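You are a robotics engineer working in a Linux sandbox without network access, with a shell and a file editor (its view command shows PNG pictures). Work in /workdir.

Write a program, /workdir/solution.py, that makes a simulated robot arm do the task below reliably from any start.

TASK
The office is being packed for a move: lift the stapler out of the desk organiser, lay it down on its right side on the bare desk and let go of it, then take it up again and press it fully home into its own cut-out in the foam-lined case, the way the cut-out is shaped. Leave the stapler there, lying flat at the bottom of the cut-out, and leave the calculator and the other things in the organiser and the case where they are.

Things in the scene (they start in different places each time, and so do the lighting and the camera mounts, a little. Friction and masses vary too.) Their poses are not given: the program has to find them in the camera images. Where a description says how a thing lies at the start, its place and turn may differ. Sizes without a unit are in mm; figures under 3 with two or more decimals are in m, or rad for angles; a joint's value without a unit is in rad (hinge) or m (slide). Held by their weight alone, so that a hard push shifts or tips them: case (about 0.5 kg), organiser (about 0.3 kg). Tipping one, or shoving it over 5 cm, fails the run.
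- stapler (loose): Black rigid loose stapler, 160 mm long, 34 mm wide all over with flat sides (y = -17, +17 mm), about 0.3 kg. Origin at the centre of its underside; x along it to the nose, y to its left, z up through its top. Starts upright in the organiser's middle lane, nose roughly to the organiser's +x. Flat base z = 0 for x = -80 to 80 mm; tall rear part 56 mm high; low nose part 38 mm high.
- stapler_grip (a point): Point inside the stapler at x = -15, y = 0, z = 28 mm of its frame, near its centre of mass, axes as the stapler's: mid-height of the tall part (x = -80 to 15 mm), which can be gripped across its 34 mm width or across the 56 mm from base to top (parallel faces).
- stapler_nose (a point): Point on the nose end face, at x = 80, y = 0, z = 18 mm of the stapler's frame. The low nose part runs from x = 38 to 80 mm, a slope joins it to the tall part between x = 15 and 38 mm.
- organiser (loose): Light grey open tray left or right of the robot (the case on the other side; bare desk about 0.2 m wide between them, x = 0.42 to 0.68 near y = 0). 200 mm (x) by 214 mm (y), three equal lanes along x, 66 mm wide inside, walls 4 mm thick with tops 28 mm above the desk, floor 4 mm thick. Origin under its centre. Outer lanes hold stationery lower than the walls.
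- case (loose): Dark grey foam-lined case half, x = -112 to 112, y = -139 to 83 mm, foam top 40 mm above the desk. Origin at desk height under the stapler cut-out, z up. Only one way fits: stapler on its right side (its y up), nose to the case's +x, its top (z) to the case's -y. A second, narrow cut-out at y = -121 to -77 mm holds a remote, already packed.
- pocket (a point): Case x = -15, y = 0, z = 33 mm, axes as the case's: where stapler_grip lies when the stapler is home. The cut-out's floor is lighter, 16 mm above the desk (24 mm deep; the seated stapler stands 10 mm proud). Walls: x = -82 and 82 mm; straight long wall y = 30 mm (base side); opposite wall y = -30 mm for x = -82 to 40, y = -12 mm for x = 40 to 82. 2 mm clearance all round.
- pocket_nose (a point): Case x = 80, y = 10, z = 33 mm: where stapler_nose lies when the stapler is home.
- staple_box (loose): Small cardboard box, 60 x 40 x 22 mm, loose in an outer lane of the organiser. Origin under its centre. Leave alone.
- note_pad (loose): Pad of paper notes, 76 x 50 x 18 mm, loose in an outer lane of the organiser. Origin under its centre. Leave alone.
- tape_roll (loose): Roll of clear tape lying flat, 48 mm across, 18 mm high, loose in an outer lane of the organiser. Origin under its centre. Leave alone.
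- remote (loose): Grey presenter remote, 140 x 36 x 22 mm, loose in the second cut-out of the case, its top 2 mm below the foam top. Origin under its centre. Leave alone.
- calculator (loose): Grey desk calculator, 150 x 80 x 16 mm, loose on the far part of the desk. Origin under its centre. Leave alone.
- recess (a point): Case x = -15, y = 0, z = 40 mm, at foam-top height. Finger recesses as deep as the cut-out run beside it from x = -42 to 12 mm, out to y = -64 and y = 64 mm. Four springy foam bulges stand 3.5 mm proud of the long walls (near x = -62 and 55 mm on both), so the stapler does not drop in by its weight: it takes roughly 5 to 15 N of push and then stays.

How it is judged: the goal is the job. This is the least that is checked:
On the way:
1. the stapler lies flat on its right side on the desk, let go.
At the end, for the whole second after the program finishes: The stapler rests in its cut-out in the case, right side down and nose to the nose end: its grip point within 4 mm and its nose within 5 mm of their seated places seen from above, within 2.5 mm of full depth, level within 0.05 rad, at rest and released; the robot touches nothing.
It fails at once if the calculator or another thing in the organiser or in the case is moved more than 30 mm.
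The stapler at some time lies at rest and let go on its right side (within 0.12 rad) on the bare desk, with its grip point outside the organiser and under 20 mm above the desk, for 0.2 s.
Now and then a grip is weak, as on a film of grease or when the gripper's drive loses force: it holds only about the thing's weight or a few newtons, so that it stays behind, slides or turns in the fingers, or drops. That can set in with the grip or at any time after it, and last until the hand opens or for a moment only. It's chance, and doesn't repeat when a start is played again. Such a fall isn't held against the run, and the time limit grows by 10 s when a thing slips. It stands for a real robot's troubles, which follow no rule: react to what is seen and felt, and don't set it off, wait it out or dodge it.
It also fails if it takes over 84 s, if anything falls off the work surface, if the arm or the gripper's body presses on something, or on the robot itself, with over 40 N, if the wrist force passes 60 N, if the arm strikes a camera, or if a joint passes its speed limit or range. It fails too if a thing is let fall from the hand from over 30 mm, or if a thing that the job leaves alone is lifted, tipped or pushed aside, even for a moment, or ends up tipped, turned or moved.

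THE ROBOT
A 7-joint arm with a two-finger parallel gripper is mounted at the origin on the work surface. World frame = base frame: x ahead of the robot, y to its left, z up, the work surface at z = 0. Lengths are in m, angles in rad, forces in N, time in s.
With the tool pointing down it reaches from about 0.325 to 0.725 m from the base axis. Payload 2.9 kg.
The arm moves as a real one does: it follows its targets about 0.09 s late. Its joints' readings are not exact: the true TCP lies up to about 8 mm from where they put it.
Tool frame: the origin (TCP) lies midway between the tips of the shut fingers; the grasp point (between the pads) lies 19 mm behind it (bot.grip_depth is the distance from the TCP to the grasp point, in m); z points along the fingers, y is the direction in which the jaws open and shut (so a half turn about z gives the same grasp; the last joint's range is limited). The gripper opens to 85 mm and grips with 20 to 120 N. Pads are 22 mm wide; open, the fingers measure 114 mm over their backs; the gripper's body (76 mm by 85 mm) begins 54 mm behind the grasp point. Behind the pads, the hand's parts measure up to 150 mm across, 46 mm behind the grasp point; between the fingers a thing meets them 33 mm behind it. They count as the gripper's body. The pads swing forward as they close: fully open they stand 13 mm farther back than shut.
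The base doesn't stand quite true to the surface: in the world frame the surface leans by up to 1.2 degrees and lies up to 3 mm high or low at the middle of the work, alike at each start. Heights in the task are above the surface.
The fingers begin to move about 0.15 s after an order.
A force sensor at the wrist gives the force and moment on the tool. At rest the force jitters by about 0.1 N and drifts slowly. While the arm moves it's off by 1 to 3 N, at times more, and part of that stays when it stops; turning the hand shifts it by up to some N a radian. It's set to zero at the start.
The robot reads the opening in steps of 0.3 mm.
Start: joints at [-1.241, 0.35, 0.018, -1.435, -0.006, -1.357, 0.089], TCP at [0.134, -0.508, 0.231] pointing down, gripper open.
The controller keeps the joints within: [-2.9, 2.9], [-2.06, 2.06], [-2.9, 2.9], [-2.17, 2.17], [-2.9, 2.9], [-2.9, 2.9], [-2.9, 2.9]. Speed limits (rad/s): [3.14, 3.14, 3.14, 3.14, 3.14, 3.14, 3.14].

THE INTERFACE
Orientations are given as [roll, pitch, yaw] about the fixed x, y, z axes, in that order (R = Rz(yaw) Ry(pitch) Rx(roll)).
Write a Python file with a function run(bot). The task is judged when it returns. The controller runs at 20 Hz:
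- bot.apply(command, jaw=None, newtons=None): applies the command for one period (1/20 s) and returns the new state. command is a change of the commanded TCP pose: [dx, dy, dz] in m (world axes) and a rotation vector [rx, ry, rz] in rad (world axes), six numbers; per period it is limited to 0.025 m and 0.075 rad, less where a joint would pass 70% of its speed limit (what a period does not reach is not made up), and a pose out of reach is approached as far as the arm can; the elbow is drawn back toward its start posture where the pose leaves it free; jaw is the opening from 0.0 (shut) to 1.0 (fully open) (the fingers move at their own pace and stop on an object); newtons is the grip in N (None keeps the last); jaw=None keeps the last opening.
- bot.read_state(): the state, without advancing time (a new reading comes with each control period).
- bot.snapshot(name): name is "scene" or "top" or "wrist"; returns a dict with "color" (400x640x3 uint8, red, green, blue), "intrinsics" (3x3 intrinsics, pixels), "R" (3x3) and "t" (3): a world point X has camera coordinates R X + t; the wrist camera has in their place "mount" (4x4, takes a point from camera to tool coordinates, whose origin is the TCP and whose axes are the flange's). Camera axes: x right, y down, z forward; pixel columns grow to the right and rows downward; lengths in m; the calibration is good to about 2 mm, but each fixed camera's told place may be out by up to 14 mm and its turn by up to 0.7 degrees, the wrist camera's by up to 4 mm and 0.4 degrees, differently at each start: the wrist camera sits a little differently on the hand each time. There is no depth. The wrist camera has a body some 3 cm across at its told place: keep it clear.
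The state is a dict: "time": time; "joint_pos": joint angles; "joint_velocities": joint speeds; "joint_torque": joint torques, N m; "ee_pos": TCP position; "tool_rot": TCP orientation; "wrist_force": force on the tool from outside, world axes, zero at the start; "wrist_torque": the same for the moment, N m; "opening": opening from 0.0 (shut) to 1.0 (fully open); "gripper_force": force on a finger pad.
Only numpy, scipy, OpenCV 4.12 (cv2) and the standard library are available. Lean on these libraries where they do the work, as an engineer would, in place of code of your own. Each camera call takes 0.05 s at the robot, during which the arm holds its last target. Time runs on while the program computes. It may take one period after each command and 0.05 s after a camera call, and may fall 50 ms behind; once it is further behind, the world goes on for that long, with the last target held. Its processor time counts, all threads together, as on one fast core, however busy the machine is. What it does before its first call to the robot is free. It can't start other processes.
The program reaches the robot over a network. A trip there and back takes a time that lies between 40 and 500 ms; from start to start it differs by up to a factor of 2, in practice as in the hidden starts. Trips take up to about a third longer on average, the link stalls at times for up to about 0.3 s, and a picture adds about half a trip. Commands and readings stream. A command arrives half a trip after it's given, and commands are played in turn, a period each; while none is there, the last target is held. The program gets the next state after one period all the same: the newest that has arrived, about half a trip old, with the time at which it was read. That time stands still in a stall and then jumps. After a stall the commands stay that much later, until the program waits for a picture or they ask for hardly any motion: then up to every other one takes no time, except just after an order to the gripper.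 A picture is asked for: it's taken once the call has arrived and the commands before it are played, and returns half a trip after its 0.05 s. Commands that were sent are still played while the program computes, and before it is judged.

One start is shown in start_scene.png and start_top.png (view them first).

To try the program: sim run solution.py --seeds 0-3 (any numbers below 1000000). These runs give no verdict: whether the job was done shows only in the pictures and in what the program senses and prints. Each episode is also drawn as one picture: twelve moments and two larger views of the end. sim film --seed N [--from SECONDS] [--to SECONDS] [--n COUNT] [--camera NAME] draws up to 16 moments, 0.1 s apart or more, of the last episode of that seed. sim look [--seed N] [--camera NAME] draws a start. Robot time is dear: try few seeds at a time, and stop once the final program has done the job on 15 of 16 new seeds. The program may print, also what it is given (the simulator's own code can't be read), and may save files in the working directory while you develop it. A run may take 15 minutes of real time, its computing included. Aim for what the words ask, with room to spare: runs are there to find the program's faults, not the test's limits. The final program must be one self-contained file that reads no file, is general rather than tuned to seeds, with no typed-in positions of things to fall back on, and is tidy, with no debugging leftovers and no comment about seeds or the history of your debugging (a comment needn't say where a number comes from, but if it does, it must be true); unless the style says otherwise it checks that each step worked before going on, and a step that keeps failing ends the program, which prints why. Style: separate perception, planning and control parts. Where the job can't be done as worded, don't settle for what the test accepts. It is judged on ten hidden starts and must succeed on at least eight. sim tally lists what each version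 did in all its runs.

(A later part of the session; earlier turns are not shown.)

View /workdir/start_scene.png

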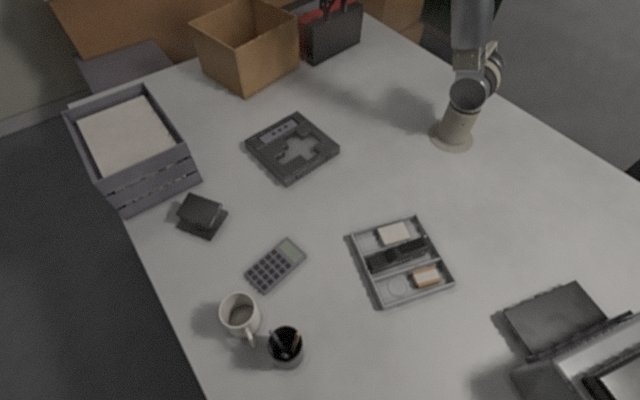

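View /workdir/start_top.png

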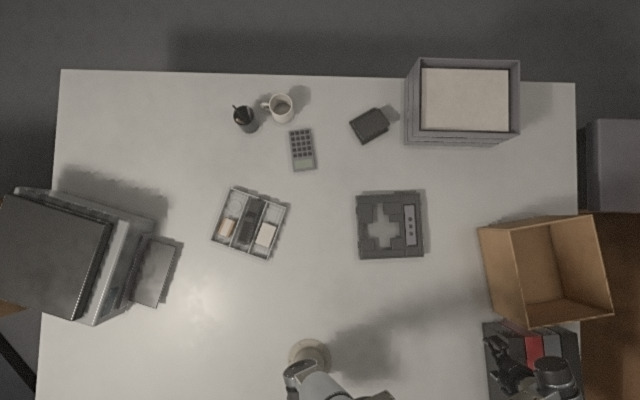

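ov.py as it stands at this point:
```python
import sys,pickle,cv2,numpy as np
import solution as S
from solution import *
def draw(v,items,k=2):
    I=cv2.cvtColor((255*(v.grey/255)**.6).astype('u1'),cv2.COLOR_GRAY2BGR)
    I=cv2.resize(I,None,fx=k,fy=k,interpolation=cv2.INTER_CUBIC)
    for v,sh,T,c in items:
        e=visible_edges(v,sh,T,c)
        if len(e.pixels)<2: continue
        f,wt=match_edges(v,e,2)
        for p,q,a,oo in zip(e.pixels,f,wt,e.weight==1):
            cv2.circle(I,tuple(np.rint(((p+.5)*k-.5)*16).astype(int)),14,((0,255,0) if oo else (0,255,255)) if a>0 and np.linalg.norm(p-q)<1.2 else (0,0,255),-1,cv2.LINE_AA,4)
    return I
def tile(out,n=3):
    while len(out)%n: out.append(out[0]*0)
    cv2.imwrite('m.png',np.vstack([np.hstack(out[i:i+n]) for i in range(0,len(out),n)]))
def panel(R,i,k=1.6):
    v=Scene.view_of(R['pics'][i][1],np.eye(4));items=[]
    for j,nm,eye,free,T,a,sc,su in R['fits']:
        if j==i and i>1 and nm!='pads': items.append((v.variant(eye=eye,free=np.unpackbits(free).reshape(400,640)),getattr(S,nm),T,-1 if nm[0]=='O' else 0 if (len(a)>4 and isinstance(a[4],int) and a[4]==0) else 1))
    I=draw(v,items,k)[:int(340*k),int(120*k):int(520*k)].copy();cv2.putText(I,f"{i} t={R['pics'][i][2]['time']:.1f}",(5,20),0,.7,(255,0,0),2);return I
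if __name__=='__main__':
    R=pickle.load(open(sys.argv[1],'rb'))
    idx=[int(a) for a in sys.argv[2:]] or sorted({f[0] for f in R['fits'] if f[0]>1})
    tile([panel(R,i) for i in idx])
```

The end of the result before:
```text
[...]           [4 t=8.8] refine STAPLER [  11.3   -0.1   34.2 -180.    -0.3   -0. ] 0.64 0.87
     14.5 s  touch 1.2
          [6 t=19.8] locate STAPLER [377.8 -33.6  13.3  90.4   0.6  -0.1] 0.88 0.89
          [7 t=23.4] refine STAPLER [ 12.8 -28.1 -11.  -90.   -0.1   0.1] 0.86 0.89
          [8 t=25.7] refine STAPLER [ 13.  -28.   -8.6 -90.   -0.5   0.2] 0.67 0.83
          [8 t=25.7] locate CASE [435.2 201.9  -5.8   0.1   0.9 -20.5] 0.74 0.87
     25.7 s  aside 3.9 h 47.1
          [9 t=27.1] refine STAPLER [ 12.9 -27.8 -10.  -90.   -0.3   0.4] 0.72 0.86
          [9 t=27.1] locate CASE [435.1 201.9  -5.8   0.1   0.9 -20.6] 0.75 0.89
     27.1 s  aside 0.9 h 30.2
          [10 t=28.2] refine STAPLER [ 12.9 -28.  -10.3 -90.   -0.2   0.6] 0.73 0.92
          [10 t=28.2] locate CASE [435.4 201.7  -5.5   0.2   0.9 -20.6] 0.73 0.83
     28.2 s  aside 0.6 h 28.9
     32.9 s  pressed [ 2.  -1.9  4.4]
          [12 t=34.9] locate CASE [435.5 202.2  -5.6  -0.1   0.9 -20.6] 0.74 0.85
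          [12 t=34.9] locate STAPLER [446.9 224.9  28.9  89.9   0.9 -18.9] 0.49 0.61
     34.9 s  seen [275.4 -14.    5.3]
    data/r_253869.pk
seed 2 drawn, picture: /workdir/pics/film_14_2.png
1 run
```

```bash
cd /workdir; python3 ov.py data/r_253869.pk 5 6 7 8 10 11 12; sim film --seed 2 --from 14 --to 17.5 --n 16 --camera wrist
```

View /workdir/m.png

View /workdir/pics/film_14_2.png

```text
picture: /workdir/pics/part_0_2.png
```

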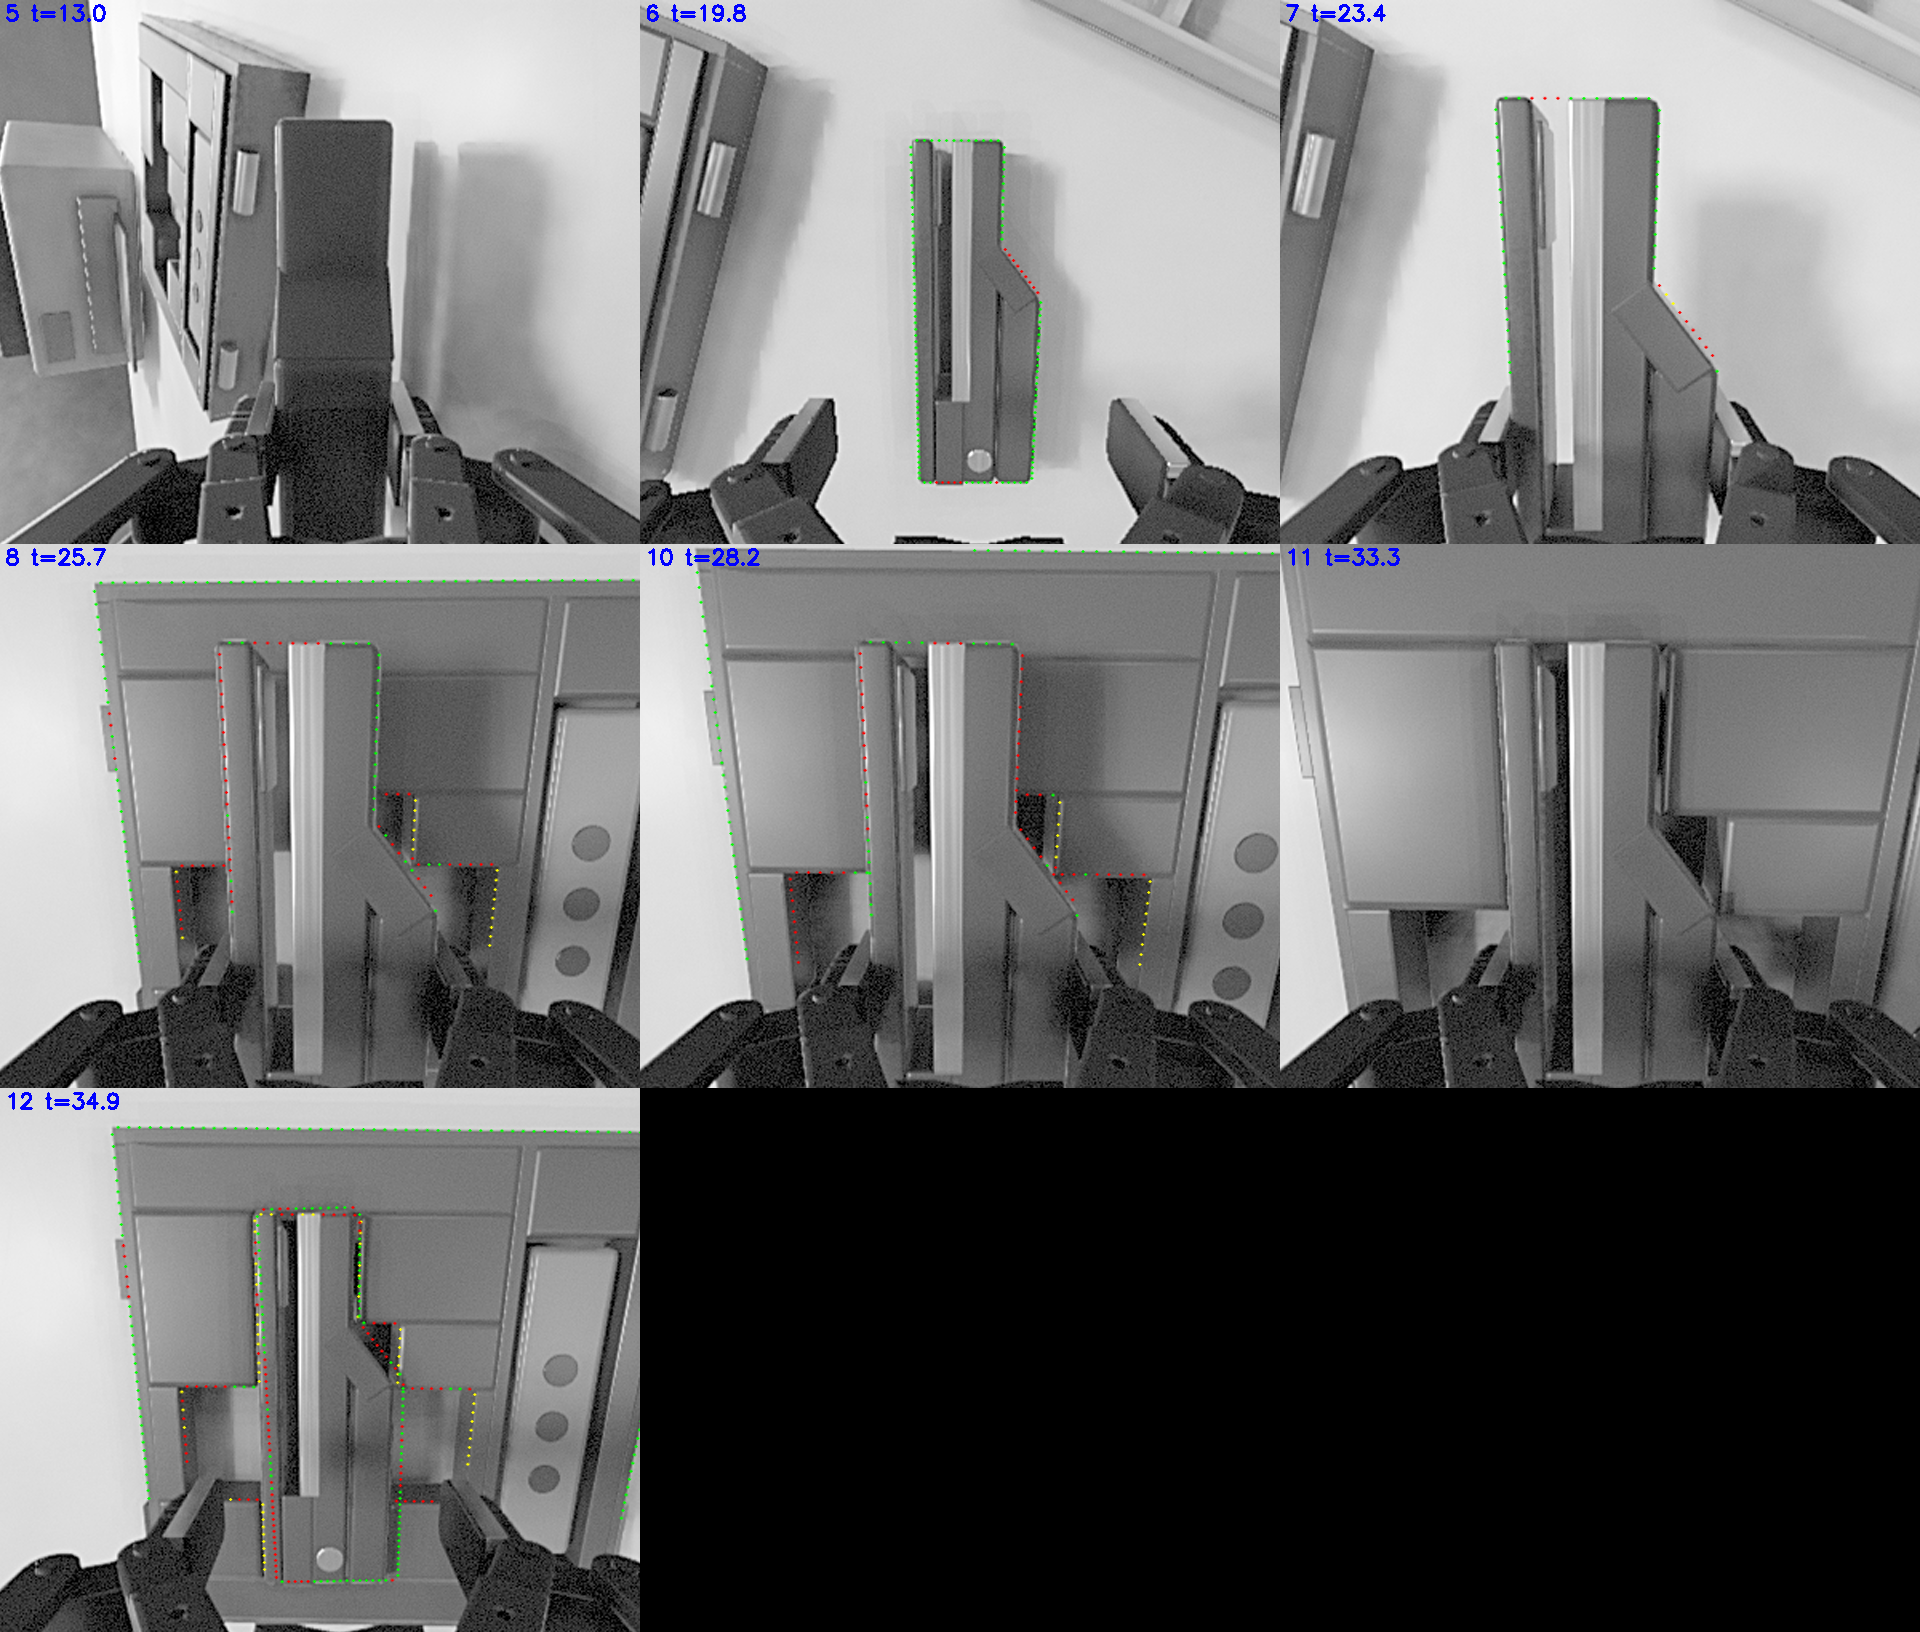

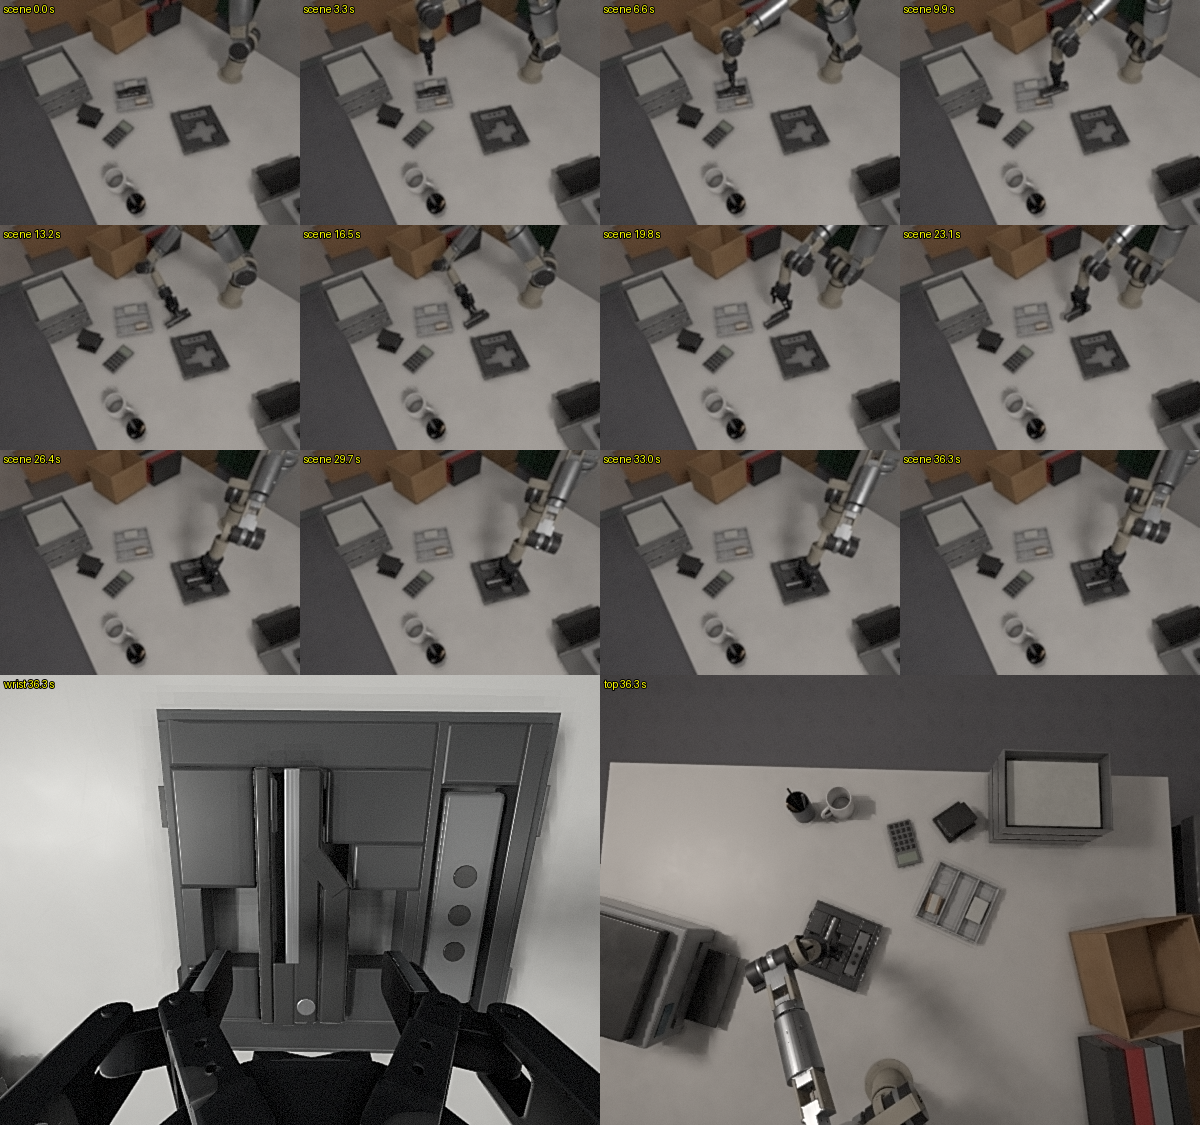

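View /workdir/pics/part_0_2.png

```bash
cd /workdir; cat > tr.py <<'E'
import sys,pickle,numpy as np
np.set_printoptions(precision=1,suppress=True,linewidth=170)
R=pickle.load(open(sys.argv[1],'rb'));a,b=map(float,sys.argv[2:4]);k=int(sys.argv[4]) if len(sys.argv)>4 else 2
c=np.zeros(6)
for i,(d,j,s) in enumerate(R['states']):
    if a<=s['time']<=b:
        c+=d
        if i%k==0: print(f"{s['time']:.2f}",c[:3]*1e3,s['ee_pos']*1e3,'F',s['wrist_force'],'M',s['wrist_torque']*100,f"gap {s['opening']*85:.1f} gf {s['gripper_force']:.1f}",j and round(j*85))
E
python3 tr.py data/r_253869.pk 6.8 8.8 3; echo;python3 tr.py data/r_253869.pk 13 17.4; echo; python3 tr.py data/r_253869.pk 28.2 34
```

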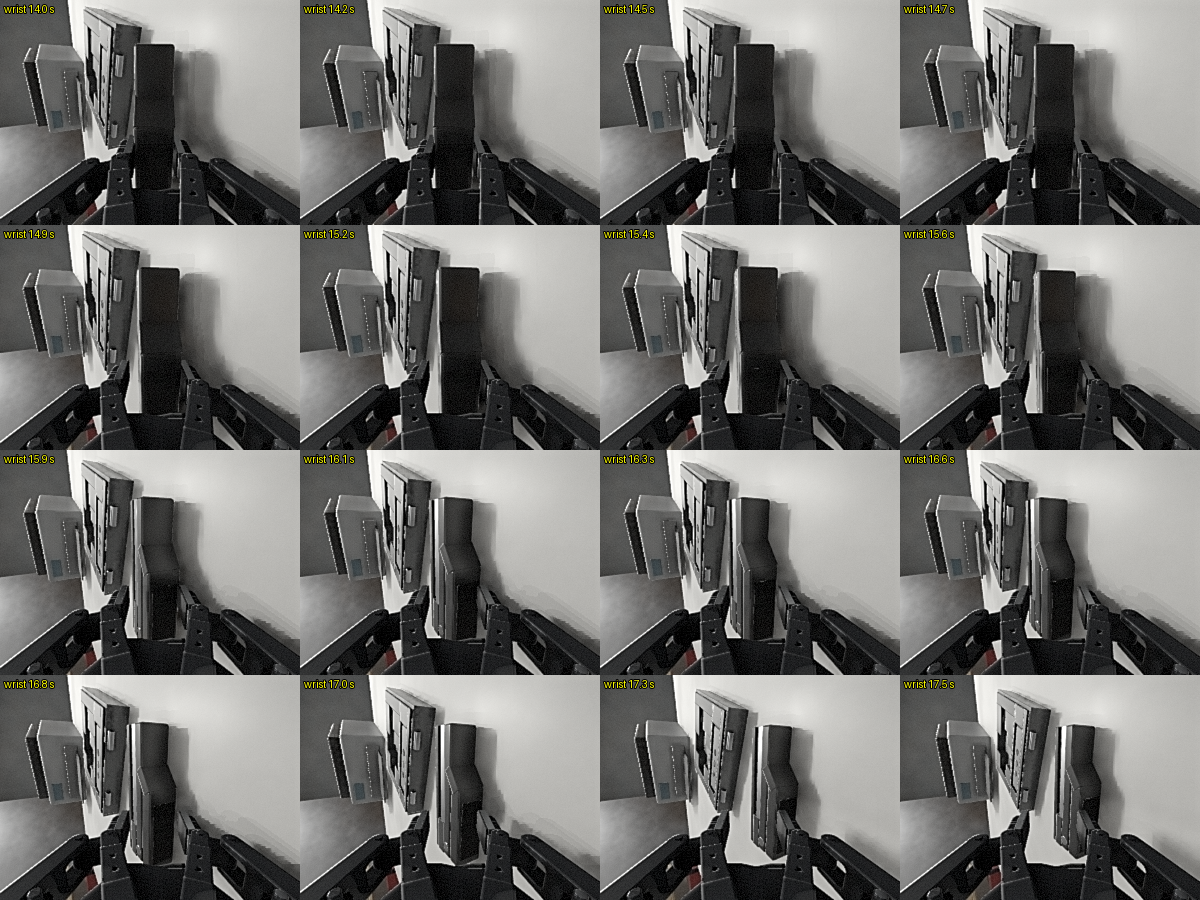

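```text
6.95 [-0.1  0.  -5. ] [ 569.7 -204.5   40.6] F [0.1 0.1 0.1] M [ 0.2  0.1 -0.1] gap 58.1 gf 0.0 None
7.10 [-0.1  0.  -5.7] [ 569.1 -204.4   34. ] F [-0.2  0.1  0.3] M [-0.2 -0.   0.4] gap 58.1 gf 0.0 0.0
7.24 [-0.1  0.  -5.7] [ 568.9 -204.4   32.3] F [-0.1 -0.1  0.6] M [-0.6  0.4 -0.3] gap 58.1 gf 0.0 0.0
7.39 [-0.1  0.  -5.7] [ 568.7 -204.3   32.1] F [-0.4  0.1  0.5] M [ 0.3 -0.1 -0.1] gap 47.4 gf 0.0 0.0
7.54 [-0.1  0.  -5.7] [ 569.2 -203.2   32.2] F [ 0.3 -0.6  8.6] M [-35.7   9.4  -0.7] gap 32.6 gf 74.5 0.0
7.70 [-0.1  0.  -5.4] [ 569.2 -203.2   32.2] F [0.6 0.8 5.1] M [ 3.5 -1.   9.1] gap 32.6 gf 73.7 None
7.84 [-0.1  0.   0. ] [ 569.3 -203.2   32.3] F [ 0.2 -0.1  6. ] M [-8.2  3.3 14.5] gap 32.6 gf 73.9 None
7.99 [-0.1  0.  13.4] [ 568.9 -203.1   32.3] F [ 2.2 -0.8  1.3] M [-23.9 -43.3   3.7] gap 32.6 gf 73.2 None
8.13 [-0.1  0.  26.8] [ 563.6 -202.1   38.1] F [-2.   0.8 -2.8] M [ 5.5 21.8 -0.2] gap 32.6 gf 72.8 None
8.29 [-0.1  0.  32.3] [ 566.7 -205.8   57.6] F [-0.4 -0.5 -2.2] M [-11.   -1.3  -1.4] gap 32.6 gf 72.8 None
8.44 [-0.1  0.  32.6] [ 568.1 -204.8   67.7] F [ 0.4 -0.5 -2.2] M [-0.1  0.1  0.5] gap 32.6 gf 72.9 None
8.60 [-0.1  0.  32.6] [ 568.2 -204.4   69.7] F [ 0.  -0.2 -2.7] M [-1.2  1.1 -0.2] gap 32.6 gf 72.8 None

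13.13 [-0.  0. -2.] [369.5 -51.4  40.1] F [-0.3 -0.1 -2.4] M [-109.1    0.7    1.6] gap 32.6 gf 73.0 None
13.22 [-0.   0.  -2.1] [369.5 -51.1  39.9] F [-0.2 -0.2 -2.6] M [-108.3    1.8    1.4] gap 32.6 gf 73.0 None
13.33 [-0.   0.  -2.7] [369.5 -50.7  39.2] F [-0.   0.3 -2. ] M [-101.9   -1.    -2.1] gap 32.6 gf 73.0 None
13.43 [-0.   0.  -3.4] [369.6 -51.3  38.3] F [-0.3 -0.3 -2.4] M [-109.1    1.1    2.2] gap 32.6 gf 73.0 None
13.53 [-0.   0.  -4.2] [369.7 -51.6  37.6] F [-0.1 -0.1 -2.3] M [-109.4    1.9    1. ] gap 32.6 gf 73.0 None
13.62 [-0.   0.  -5.1] [369.9 -51.9  36.8] F [-0.1 -0.2 -2.2] M [-109.     1.3    1.6] gap 32.6 gf 73.0 None
13.73 [-0.   0.  -5.9] [370.1 -52.1  35.7] F [-0.   0.1 -2.3] M [-109.1    2.     1.6] gap 32.6 gf 73.0 None
13.82 [-0.1  0.  -6.9] [369.8 -51.9  34.9] F [-0.  -0.3 -2.3] M [-109.1    1.6    2.5] gap 32.6 gf 73.0 None
13.93 [-0.1  0.  -7.8] [369.4 -51.7  33.9] F [ 0.2  0.2 -2.5] M [-108.5    0.8    1.2] gap 32.6 gf 73.0 None
14.03 [-0.1  0.  -8.8] [369.2 -51.5  32.8] F [-0.  -0.3 -2.8] M [-109.     1.2    1.8] gap 32.6 gf 73.0 None
14.12 [-0.1  0.  -9.8] [369.1 -51.4  32. ] F [ 0.2 -0.1 -2.2] M [-103.2    1.5    0. ] gap 32.6 gf 73.1 None
14.22 [ -0.1   0.  -10.5] [369.1 -51.5  31.6] F [-0.1 -2.8  3.6] M [-31.    3.2   3.6] gap 32.6 gf 73.6 None
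14.33 [ -0.1   0.  -10. ] [369.1 -51.5  31.5] F [-0.5 -4.5  9.5] M [52.   6.1 10.2] gap 32.6 gf 74.0 None
14.43 [-0.1  0.  -9. ] [369.1 -51.5  31.5] F [-0.1 -5.1  9.6] M [56.5  1.   2.8] gap 32.6 gf 74.1 None
14.53 [-0.1  0.  -8.4] [369.1 -51.5  31.5] F [-0.2 -5.1  9.2] M [46.3  1.5  4.2] gap 32.6 gf 74.1 46
14.62 [-0.1  0.  -8.4] [369.1 -51.5  31.5] F [ 0.1 -5.6  9.9] M [50.3 -0.4  1.3] gap 32.6 gf 74.2 46
14.72 [-0.1  0.  -8.4] [369.1 -51.5  31.5] F [ 0.3 -5.9 10.2] M [51.1 -1.2  0.7] gap 32.6 gf 74.3 46
14.83 [-0.1  0.  -8.4] [368.6 -50.6  30.4] F [-0.5  0.3  0.1] M [-68.4   2.2   1.4] gap 44.6 gf 0.6 46
14.93 [-0.1 -0.2 -8.4] [368.5 -50.6  30.3] F [-0.2 -0.1 -0.4] M [-70.6  -0.4  -1. ] gap 46.1 gf 0.5 None
15.03 [-0.  -0.9 -8.4] [368.4 -50.6  30.2] F [ 0.1 -0.4 -0.5] M [-75.2  -0.2  -1.7] gap 46.1 gf 0.5 None
15.13 [ 0.1 -2.3 -8.4] [368.4 -50.9  30.2] F [ 0.1  0.1 -0.4] M [-73.1  -2.   -3.1] gap 46.1 gf 0.5 None
15.22 [ 0.1 -4.3 -8.5] [368.1 -51.3  30.2] F [ 0.3  0.  -0.6] M [-72.9  -2.8  -4.4] gap 46.1 gf 0.5 None
15.33 [ 0.2 -7.  -8.5] [367.4 -52.5  29.9] F [-0.1  0.5 -0.4] M [-72.4  -2.1  -4.1] gap 46.1 gf 0.5 None
15.43 [  0.3 -10.2  -8.5] [367.8 -54.8  30.2] F [-0.1  0.3 -0.5] M [-71.9   2.9   3.7] gap 46.1 gf 0.5 None
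15.53 [  0.4 -14.1  -8.5] [368.6 -58.1  31.1] F [-0.4 -0.1 -0.6] M [-73.2   2.9   2. ] gap 46.1 gf 0.5 None
15.62 [  0.5 -18.7  -8.5] [369.4 -62.   32.1] F [-0.2  0.  -0.4] M [-74.2   2.8   1.9] gap 46.1 gf 0.5 None
15.72 [  0.5 -23.4  -8.5] [369.9 -66.3  32.5] F [-0.   0.1 -0.5] M [-74.4   0.9   0.7] gap 46.1 gf 0.5 None
15.82 [  0.4 -27.6  -8.6] [369.8 -70.3  32.2] F [-0.1  0.4 -0.5] M [-76.    1.6   0. ] gap 46.1 gf 0.5 None
15.93 [  0.3 -31.3  -8.6] [369.6 -75.1  32. ] F [0.1 0.2 1.1] M [-57.2   1.5   1.1] gap 46.1 gf 0.0 None
16.03 [  0.2 -34.2  -8.6] [369.5 -79.5  31.6] F [-0.1 -0.4  0.8] M [-58.6   0.5   0.2] gap 46.1 gf 0.0 None
16.13 [  0.1 -36.6  -8.6] [369.3 -83.   31.4] F [-0.3 -0.   0.4] M [-58.6   0.    2. ] gap 46.1 gf 0.0 None
16.23 [  0.  -38.3  -8.6] [369.2 -85.8  31.3] F [ 0.2 -0.3  0.8] M [-57.9   0.3   1.3] gap 46.1 gf 0.0 None
16.33 [ -0.  -39.4  -8.6] [369.1 -88.1  31.2] F [0.  0.1 0.7] M [-58.3   0.6   1.4] gap 46.1 gf 0.0 None
16.43 [ -0.1 -39.9  -8.6] [369.  -89.7  31.1] F [ 0.  -0.2  0.4] M [-56.8   0.5   0.9] gap 46.1 gf 0.0 None
16.52 [ -0.1 -40.   -8.3] [368.9 -90.7  31.1] F [ 0.  -0.2  0.5] M [-57.7  -0.3   1.6] gap 46.1 gf 0.0 None
16.62 [ -0.1 -40.   -5.4] [368.9 -91.2  31.1] F [-0.2  0.2  0.4] M [-58.3   0.8   1.2] gap 46.1 gf 0.0 None
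16.73 [ -0.1 -40.    1.2] [368.8 -91.1  31.3] F [-0.3 -0.3  0.4] M [-58.8   0.2   0.5] gap 46.1 gf 0.0 None
16.79 [ -0.1 -40.   11.4] [368.5 -90.8  32.1] F [ 0.  -0.2  0.2] M [-60.3  -0.2   0.4] gap 46.1 gf 0.0 None
16.79 [ -0.1 -40.   21.5] [368.5 -90.8  32.1] F [ 0.  -0.2  0.2] M [-60.3  -0.2   0.4] gap 46.1 gf 0.0 None
17.03 [ -0.1 -40.   28.2] [368.9 -92.2  44.1] F [ 0.5 -0.3 -0.8] M [-61.4  -0.1  -0.3] gap 46.1 gf 0.0 None
17.12 [ -0.1 -40.   31.1] [369.  -92.8  50.7] F [-0.1  0.1 -0.4] M [-59.8  -0.9  -0.5] gap 46.1 gf 0.0 None
17.19 [ -0.1 -39.9  31.4] [369.2 -92.4  57.5] F [-0.5 -0.3  0.8] M [-56.1  -0.4   0.8] gap 46.1 gf 0.0 85
17.33 [ -0.1 -39.7  31.5] [369.2 -92.   67.9] F [-0.3  0.3  0.9] M [-55.4   0.3   0.6] gap 46.1 gf 0.0 85

28.27 [-0.  0. -1.] [424.2 205.5  46.3] F [-0.2 -0.1 -2.5] M [-1.4  0.9 -0.3] gap 54.7 gf 76.6 None
28.36 [-0.  0. -3.] [424.2 205.6  46.3] F [-0.2  0.1 -2.5] M [-1.4  0.6  0.6] gap 54.7 gf 76.6 None
28.48 [-0.   0.  -3.3] [423.7 205.6  45.3] F [ 0.3  0.1 -2.7] M [-1.5  0.1 -0. ] gap 54.7 gf 76.6 None
28.58 [-0.1  0.  -4.7] [424.2 206.   44.5] F [ 0.3  0.1 -2.5] M [ 0.8 -1.9 -0.5] gap 54.7 gf 76.6 None
28.68 [-0.1  0.  -5.5] [424.6 206.5  43.8] F [ 0.1 -0.1 -2.6] M [-1.7  1.7 -0.3] gap 54.7 gf 76.6 None
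28.77 [-0.1  0.  -6. ] [425.  206.8  43. ] F [-0.2  0.1 -2.7] M [-2.4  1.9 -0.4] gap 54.7 gf 76.6 None
28.88 [-0.1  0.1 -7. ] [425.5 207.   42.2] F [-0.2  0.2 -2.5] M [-1.7  1.9 -0.6] gap 54.7 gf 76.6 None
28.98 [-0.1  0.1 -7.7] [425.7 207.1  41.7] F [ 0.5  0.2 -2.2] M [ 0.1 -1.7 -0.4] gap 54.7 gf 76.6 None
29.08 [-0.1  0.1 -8.6] [424.9 206.7  40.3] F [-0.1 -0.4 -2.5] M [-2.3  2.  -0.4] gap 54.7 gf 76.6 None
29.18 [-0.1  0.1 -9.8] [424.6 206.4  39.4] F [-0.2 -0.1 -2.4] M [-1.   1.5  0.1] gap 54.7 gf 76.6 None
29.28 [ -0.1   0.1 -10.6] [424.4 206.3  38.5] F [-0.2  0.1 -2.6] M [-1.8  0.9 -0.2] gap 54.7 gf 76.6 None
29.38 [ -0.2   0.1 -11.6] [424.1 206.2  37.2] F [-0.2 -0.2 -2.7] M [-1.4  1.2 -1. ] gap 54.7 gf 76.6 None
29.48 [ -0.2   0.1 -12.9] [424.  206.2  36.2] F [-0.   0.3 -2.3] M [-2.6  0.6 -0.4] gap 54.7 gf 76.6 None
29.58 [ -0.2   0.1 -13.8] [424.  206.2  35.2] F [-0.3  0.1 -2.1] M [-1.   1.7 -0.4] gap 54.7 gf 76.6 None
29.68 [ -0.2   0.1 -14.8] [424.2 206.5  34.3] F [-0.1  0.7 -0.1] M [11.9  9.7 -3.5] gap 54.7 gf 76.8 None
29.77 [ -0.2   0.1 -15.6] [424.5 207.   33.6] F [-0.2  1.5  0.8] M [22.9 16.2 -8.5] gap 54.7 gf 76.9 None
29.88 [ -0.2   0.1 -16.6] [424.7 207.2  32.6] F [-0.6  1.2  3.3] M [ 26.6  16.9 -18.1] gap 54.7 gf 77.1 None
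29.96 [ -0.2   0.1 -17.3] [424.8 207.   32. ] F [-1.3  1.4  5.9] M [ 29.9  13.6 -23.2] gap 54.7 gf 77.4 None
30.07 [ -0.2   0.1 -17.9] [424.9 207.1  31.4] F [-1.5  1.5  8.7] M [ 31.5  17.1 -18. ] gap 54.7 gf 77.9 None
30.18 [ -0.2   0.1 -18.4] [425.  207.   30.8] F [-1.5  2.  10.8] M [ 31.   14.1 -12.8] gap 54.7 gf 78.2 None
30.27 [ -0.3   0.2 -18.9] [425.1 206.9  30.4] F [-1.5  1.5 10.8] M [ 32.   14.6 -12.7] gap 54.7 gf 78.2 None
30.38 [ -0.3   0.2 -19.6] [425.1 206.8  29.8] F [-1.3  1.7  9.7] M [ 30.8  11.1 -11.5] gap 54.7 gf 78.2 None
30.48 [ -0.3   0.2 -20.1] [425.2 206.8  29.2] F [-1.   1.2  9.5] M [ 23.7   4.9 -11.7] gap 54.7 gf 78.1 None
30.58 [ -0.3   0.2 -20.6] [425.2 206.8  28.5] F [-0.6  1.5  9.3] M [ 23.1   2.9 -11.9] gap 54.7 gf 78.1 None
30.63 [ -0.3   0.2 -21.4] [425.3 206.8  28.2] F [-1.3  1.2  8. ] M [ 22.4   2.6 -11.5] gap 54.7 gf 78.0 None
30.63 [ -0.3   0.2 -21.4] [425.3 206.8  28.2] F [-1.3  1.2  8. ] M [ 22.4   2.6 -11.5] gap 54.7 gf 78.0 None
30.63 [ -0.3   0.2 -21.4] [425.3 206.8  28.2] F [-1.3  1.2  8. ] M [ 22.4   2.6 -11.5] gap 54.7 gf 78.0 None
30.98 [ -0.3   0.2 -22.4] [425.4 206.8  26.3] F [-1.   0.9  6.7] M [ 17.1   3.2 -11.8] gap 54.7 gf 77.9 None
31.06 [ -0.3   0.2 -23.4] [425.4 206.8  26.1] F [-0.4  0.9  6.4] M [ 19.2   3.3 -12.5] gap 54.7 gf 77.9 None
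31.18 [ -0.3   0.2 -23.6] [425.5 206.8  25.6] F [-0.9  0.5  6.1] M [ 12.9   6.9 -12.5] gap 54.7 gf 77.9 None
31.27 [ -0.3   0.2 -24.7] [425.5 206.8  24.4] F [-0.1  0.8  5.9] M [ 13.2  -0.4 -11.7] gap 54.7 gf 77.9 None
31.37 [ -0.3   0.2 -25.5] [425.5 206.8  23.8] F [-0.3  1.   6.4] M [ 15.1   0.2 -12.4] gap 54.7 gf 77.9 None
31.48 [ -0.4   0.2 -26.3] [425.6 206.7  22.7] F [-0.4  1.   6.2] M [ 13.2  -1.  -12.1] gap 54.7 gf 77.9 None
31.57 [ -0.4   0.2 -27.3] [425.6 206.7  21.9] F [-0.4  0.8  5.8] M [ 11.9  -3.6 -11. ] gap 54.7 gf 77.9 None
31.68 [ -0.4   0.2 -28.1] [425.6 206.7  21. ] F [-0.3  0.9  6.5] M [ 12.   -3.3 -12.2] gap 54.7 gf 77.9 None
31.77 [ -0.4   0.2 -28.9] [425.6 206.7  20.1] F [-0.1  0.8  6.3] M [ 13.1  -3.7 -12.3] gap 54.7 gf 77.9 None
31.88 [ -0.4   0.2 -29.9] [425.6 206.6  19.3] F [-0.4  0.8  6. ] M [ 11.8  -5.3 -11.9] gap 54.7 gf 77.9 None
31.98 [ -0.4   0.2 -30.7] [425.6 206.7  18.4] F [-0.2  0.9  6.1] M [ 10.8  -4.7 -11.8] gap 54.7 gf 77.9 None
32.08 [ -0.4   0.3 -31.6] [425.7 206.6  17.5] F [-0.2  0.7  6. ] M [ 10.8  -6.4 -11.4] gap 54.7 gf 77.9 None
32.17 [ -0.4   0.3 -32.5] [425.7 206.6  16.7] F [-0.3  0.9  6.5] M [ 10.   -6.9 -12.5] gap 54.7 gf 77.9 None
32.28 [ -0.5   0.3 -33.3] [425.7 206.6  15.7] F [0.1 0.8 8. ] M [  8.1   7.2 -11.9] gap 54.7 gf 77.9 None
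32.38 [ -0.5   0.3 -33.9] [425.7 206.6  15.5] F [ 0.1  1.5 13.2] M [ 18.5  24.5 -12.3] gap 54.7 gf 78.4 None
32.47 [ -0.5   0.3 -34.1] [425.8 206.6  15.5] F [-0.1  1.8 19.1] M [  9.   39.5 -17.9] gap 54.7 gf 79.2 None
32.58 [ -0.5   0.3 -34.1] [425.7 206.6  15.4] F [-1.   1.8 22.3] M [  4.3  59.  -17.7] gap 54.7 gf 79.6 None
32.67 [ -0.5   0.3 -34.2] [425.8 206.6  15.4] F [-1.2  1.8 22.7] M [  2.9  64.7 -19.6] gap 54.7 gf 79.6 None
32.78 [ -0.4   0.3 -32.5] [425.8 206.6  15.4] F [-1.2  1.7 23. ] M [  4.2  67.4 -20.6] gap 54.7 gf 79.6 None
32.88 [ -0.4   0.2 -30.8] [425.7 206.6  15.4] F [-1.4  1.6 22.9] M [  7.6  65.4 -19.9] gap 54.7 gf 79.6 None
32.98 [ -0.4   0.2 -30.8] [425.8 206.6  15.4] F [-0.9  2.  22.4] M [ 12.7  60.9 -20.1] gap 54.7 gf 79.6 None
33.08 [ -0.4   0.2 -30.8] [425.7 206.6  15.4] F [ 0.7  2.3 20.7] M [ 22.   30.  -18.2] gap 54.7 gf 79.5 None
33.40 [ -0.4   0.2 -30.8] [425.7 206.6  15.4] F [ 0.5  2.4 20.2] M [ 26.   30.9 -19.3] gap 54.7 gf 79.5 70
33.50 [ -0.4   0.2 -30.8] [425.7 206.6  15.4] F [ 0.5  2.5 20.2] M [ 25.5  30.7 -20.2] gap 54.7 gf 79.5 70
33.61 [ -0.4   0.2 -30.8] [425.8 206.6  15.3] F [0.9 1.2 7. ] M [  6.3  18.8 -16.9] gap 55.4 gf 38.8 70
33.70 [ -0.4   0.2 -30.8] [424.3 205.6  14.6] F [ 0.2 -0.2  2.6] M [-3.3 -2.8 -0.2] gap 67.7 gf 0.0 70
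33.79 [ -0.4   0.2 -28.6] [423.5 205.5  14.5] F [0.1 0.4 1.4] M [ 0.3 -1.4 -0.2] gap 70.1 gf 0.0 None
33.90 [ -0.4   0.2 -20.2] [423.  205.2  14.3] F [-0.   0.1  0.5] M [ 0.4 -2.1 -0.6] gap 70.1 gf 0.0 None
33.99 [-0.4  0.2 -5.2] [421.3 204.5  15.3] F [ 0.  -0.3 -0.7] M [-1.   0.2  0.4] gap 70.1 gf 0.0 None
```

```bash
cd /workdir; cat > t5.py <<'E'
from ov import *
R=pickle.load(open('data/r_253869.pk','rb'))
out=[]
for j,nm,eye,free,T,a,sc,su in R['fits']:
    if nm=='STAPLER' and j in(6,7):
        v=Scene.view_of(R['pics'][j][1],eye)
        X,Z=np.meshgrid(np.arange(-90,90,.1),np.arange(62,-6,-.1))
        p=v.project(carry(T,np.c_[X.ravel(),X.ravel()*0+17,Z.ravel()]*MM)).reshape(*X.shape,2).astype('f4')
        I=cv2.cvtColor((255*(cv2.remap(v.grey,p,None,cv2.INTER_CUBIC).clip(0,255)/255)**.6).astype('u1'),cv2.COLOR_GRAY2BGR)
        for x in range(-80,81,10):
            for z in range(0,57,4): cv2.circle(I,((x+90)*10,(62-z)*10),2,(0,0,255) if z%20 or x%40 else (255,0,0),-1)
        out.append(I)
cv2.imwrite('m.png',np.vstack(out))
E
python3 t5.py
```

View /workdir/m.png

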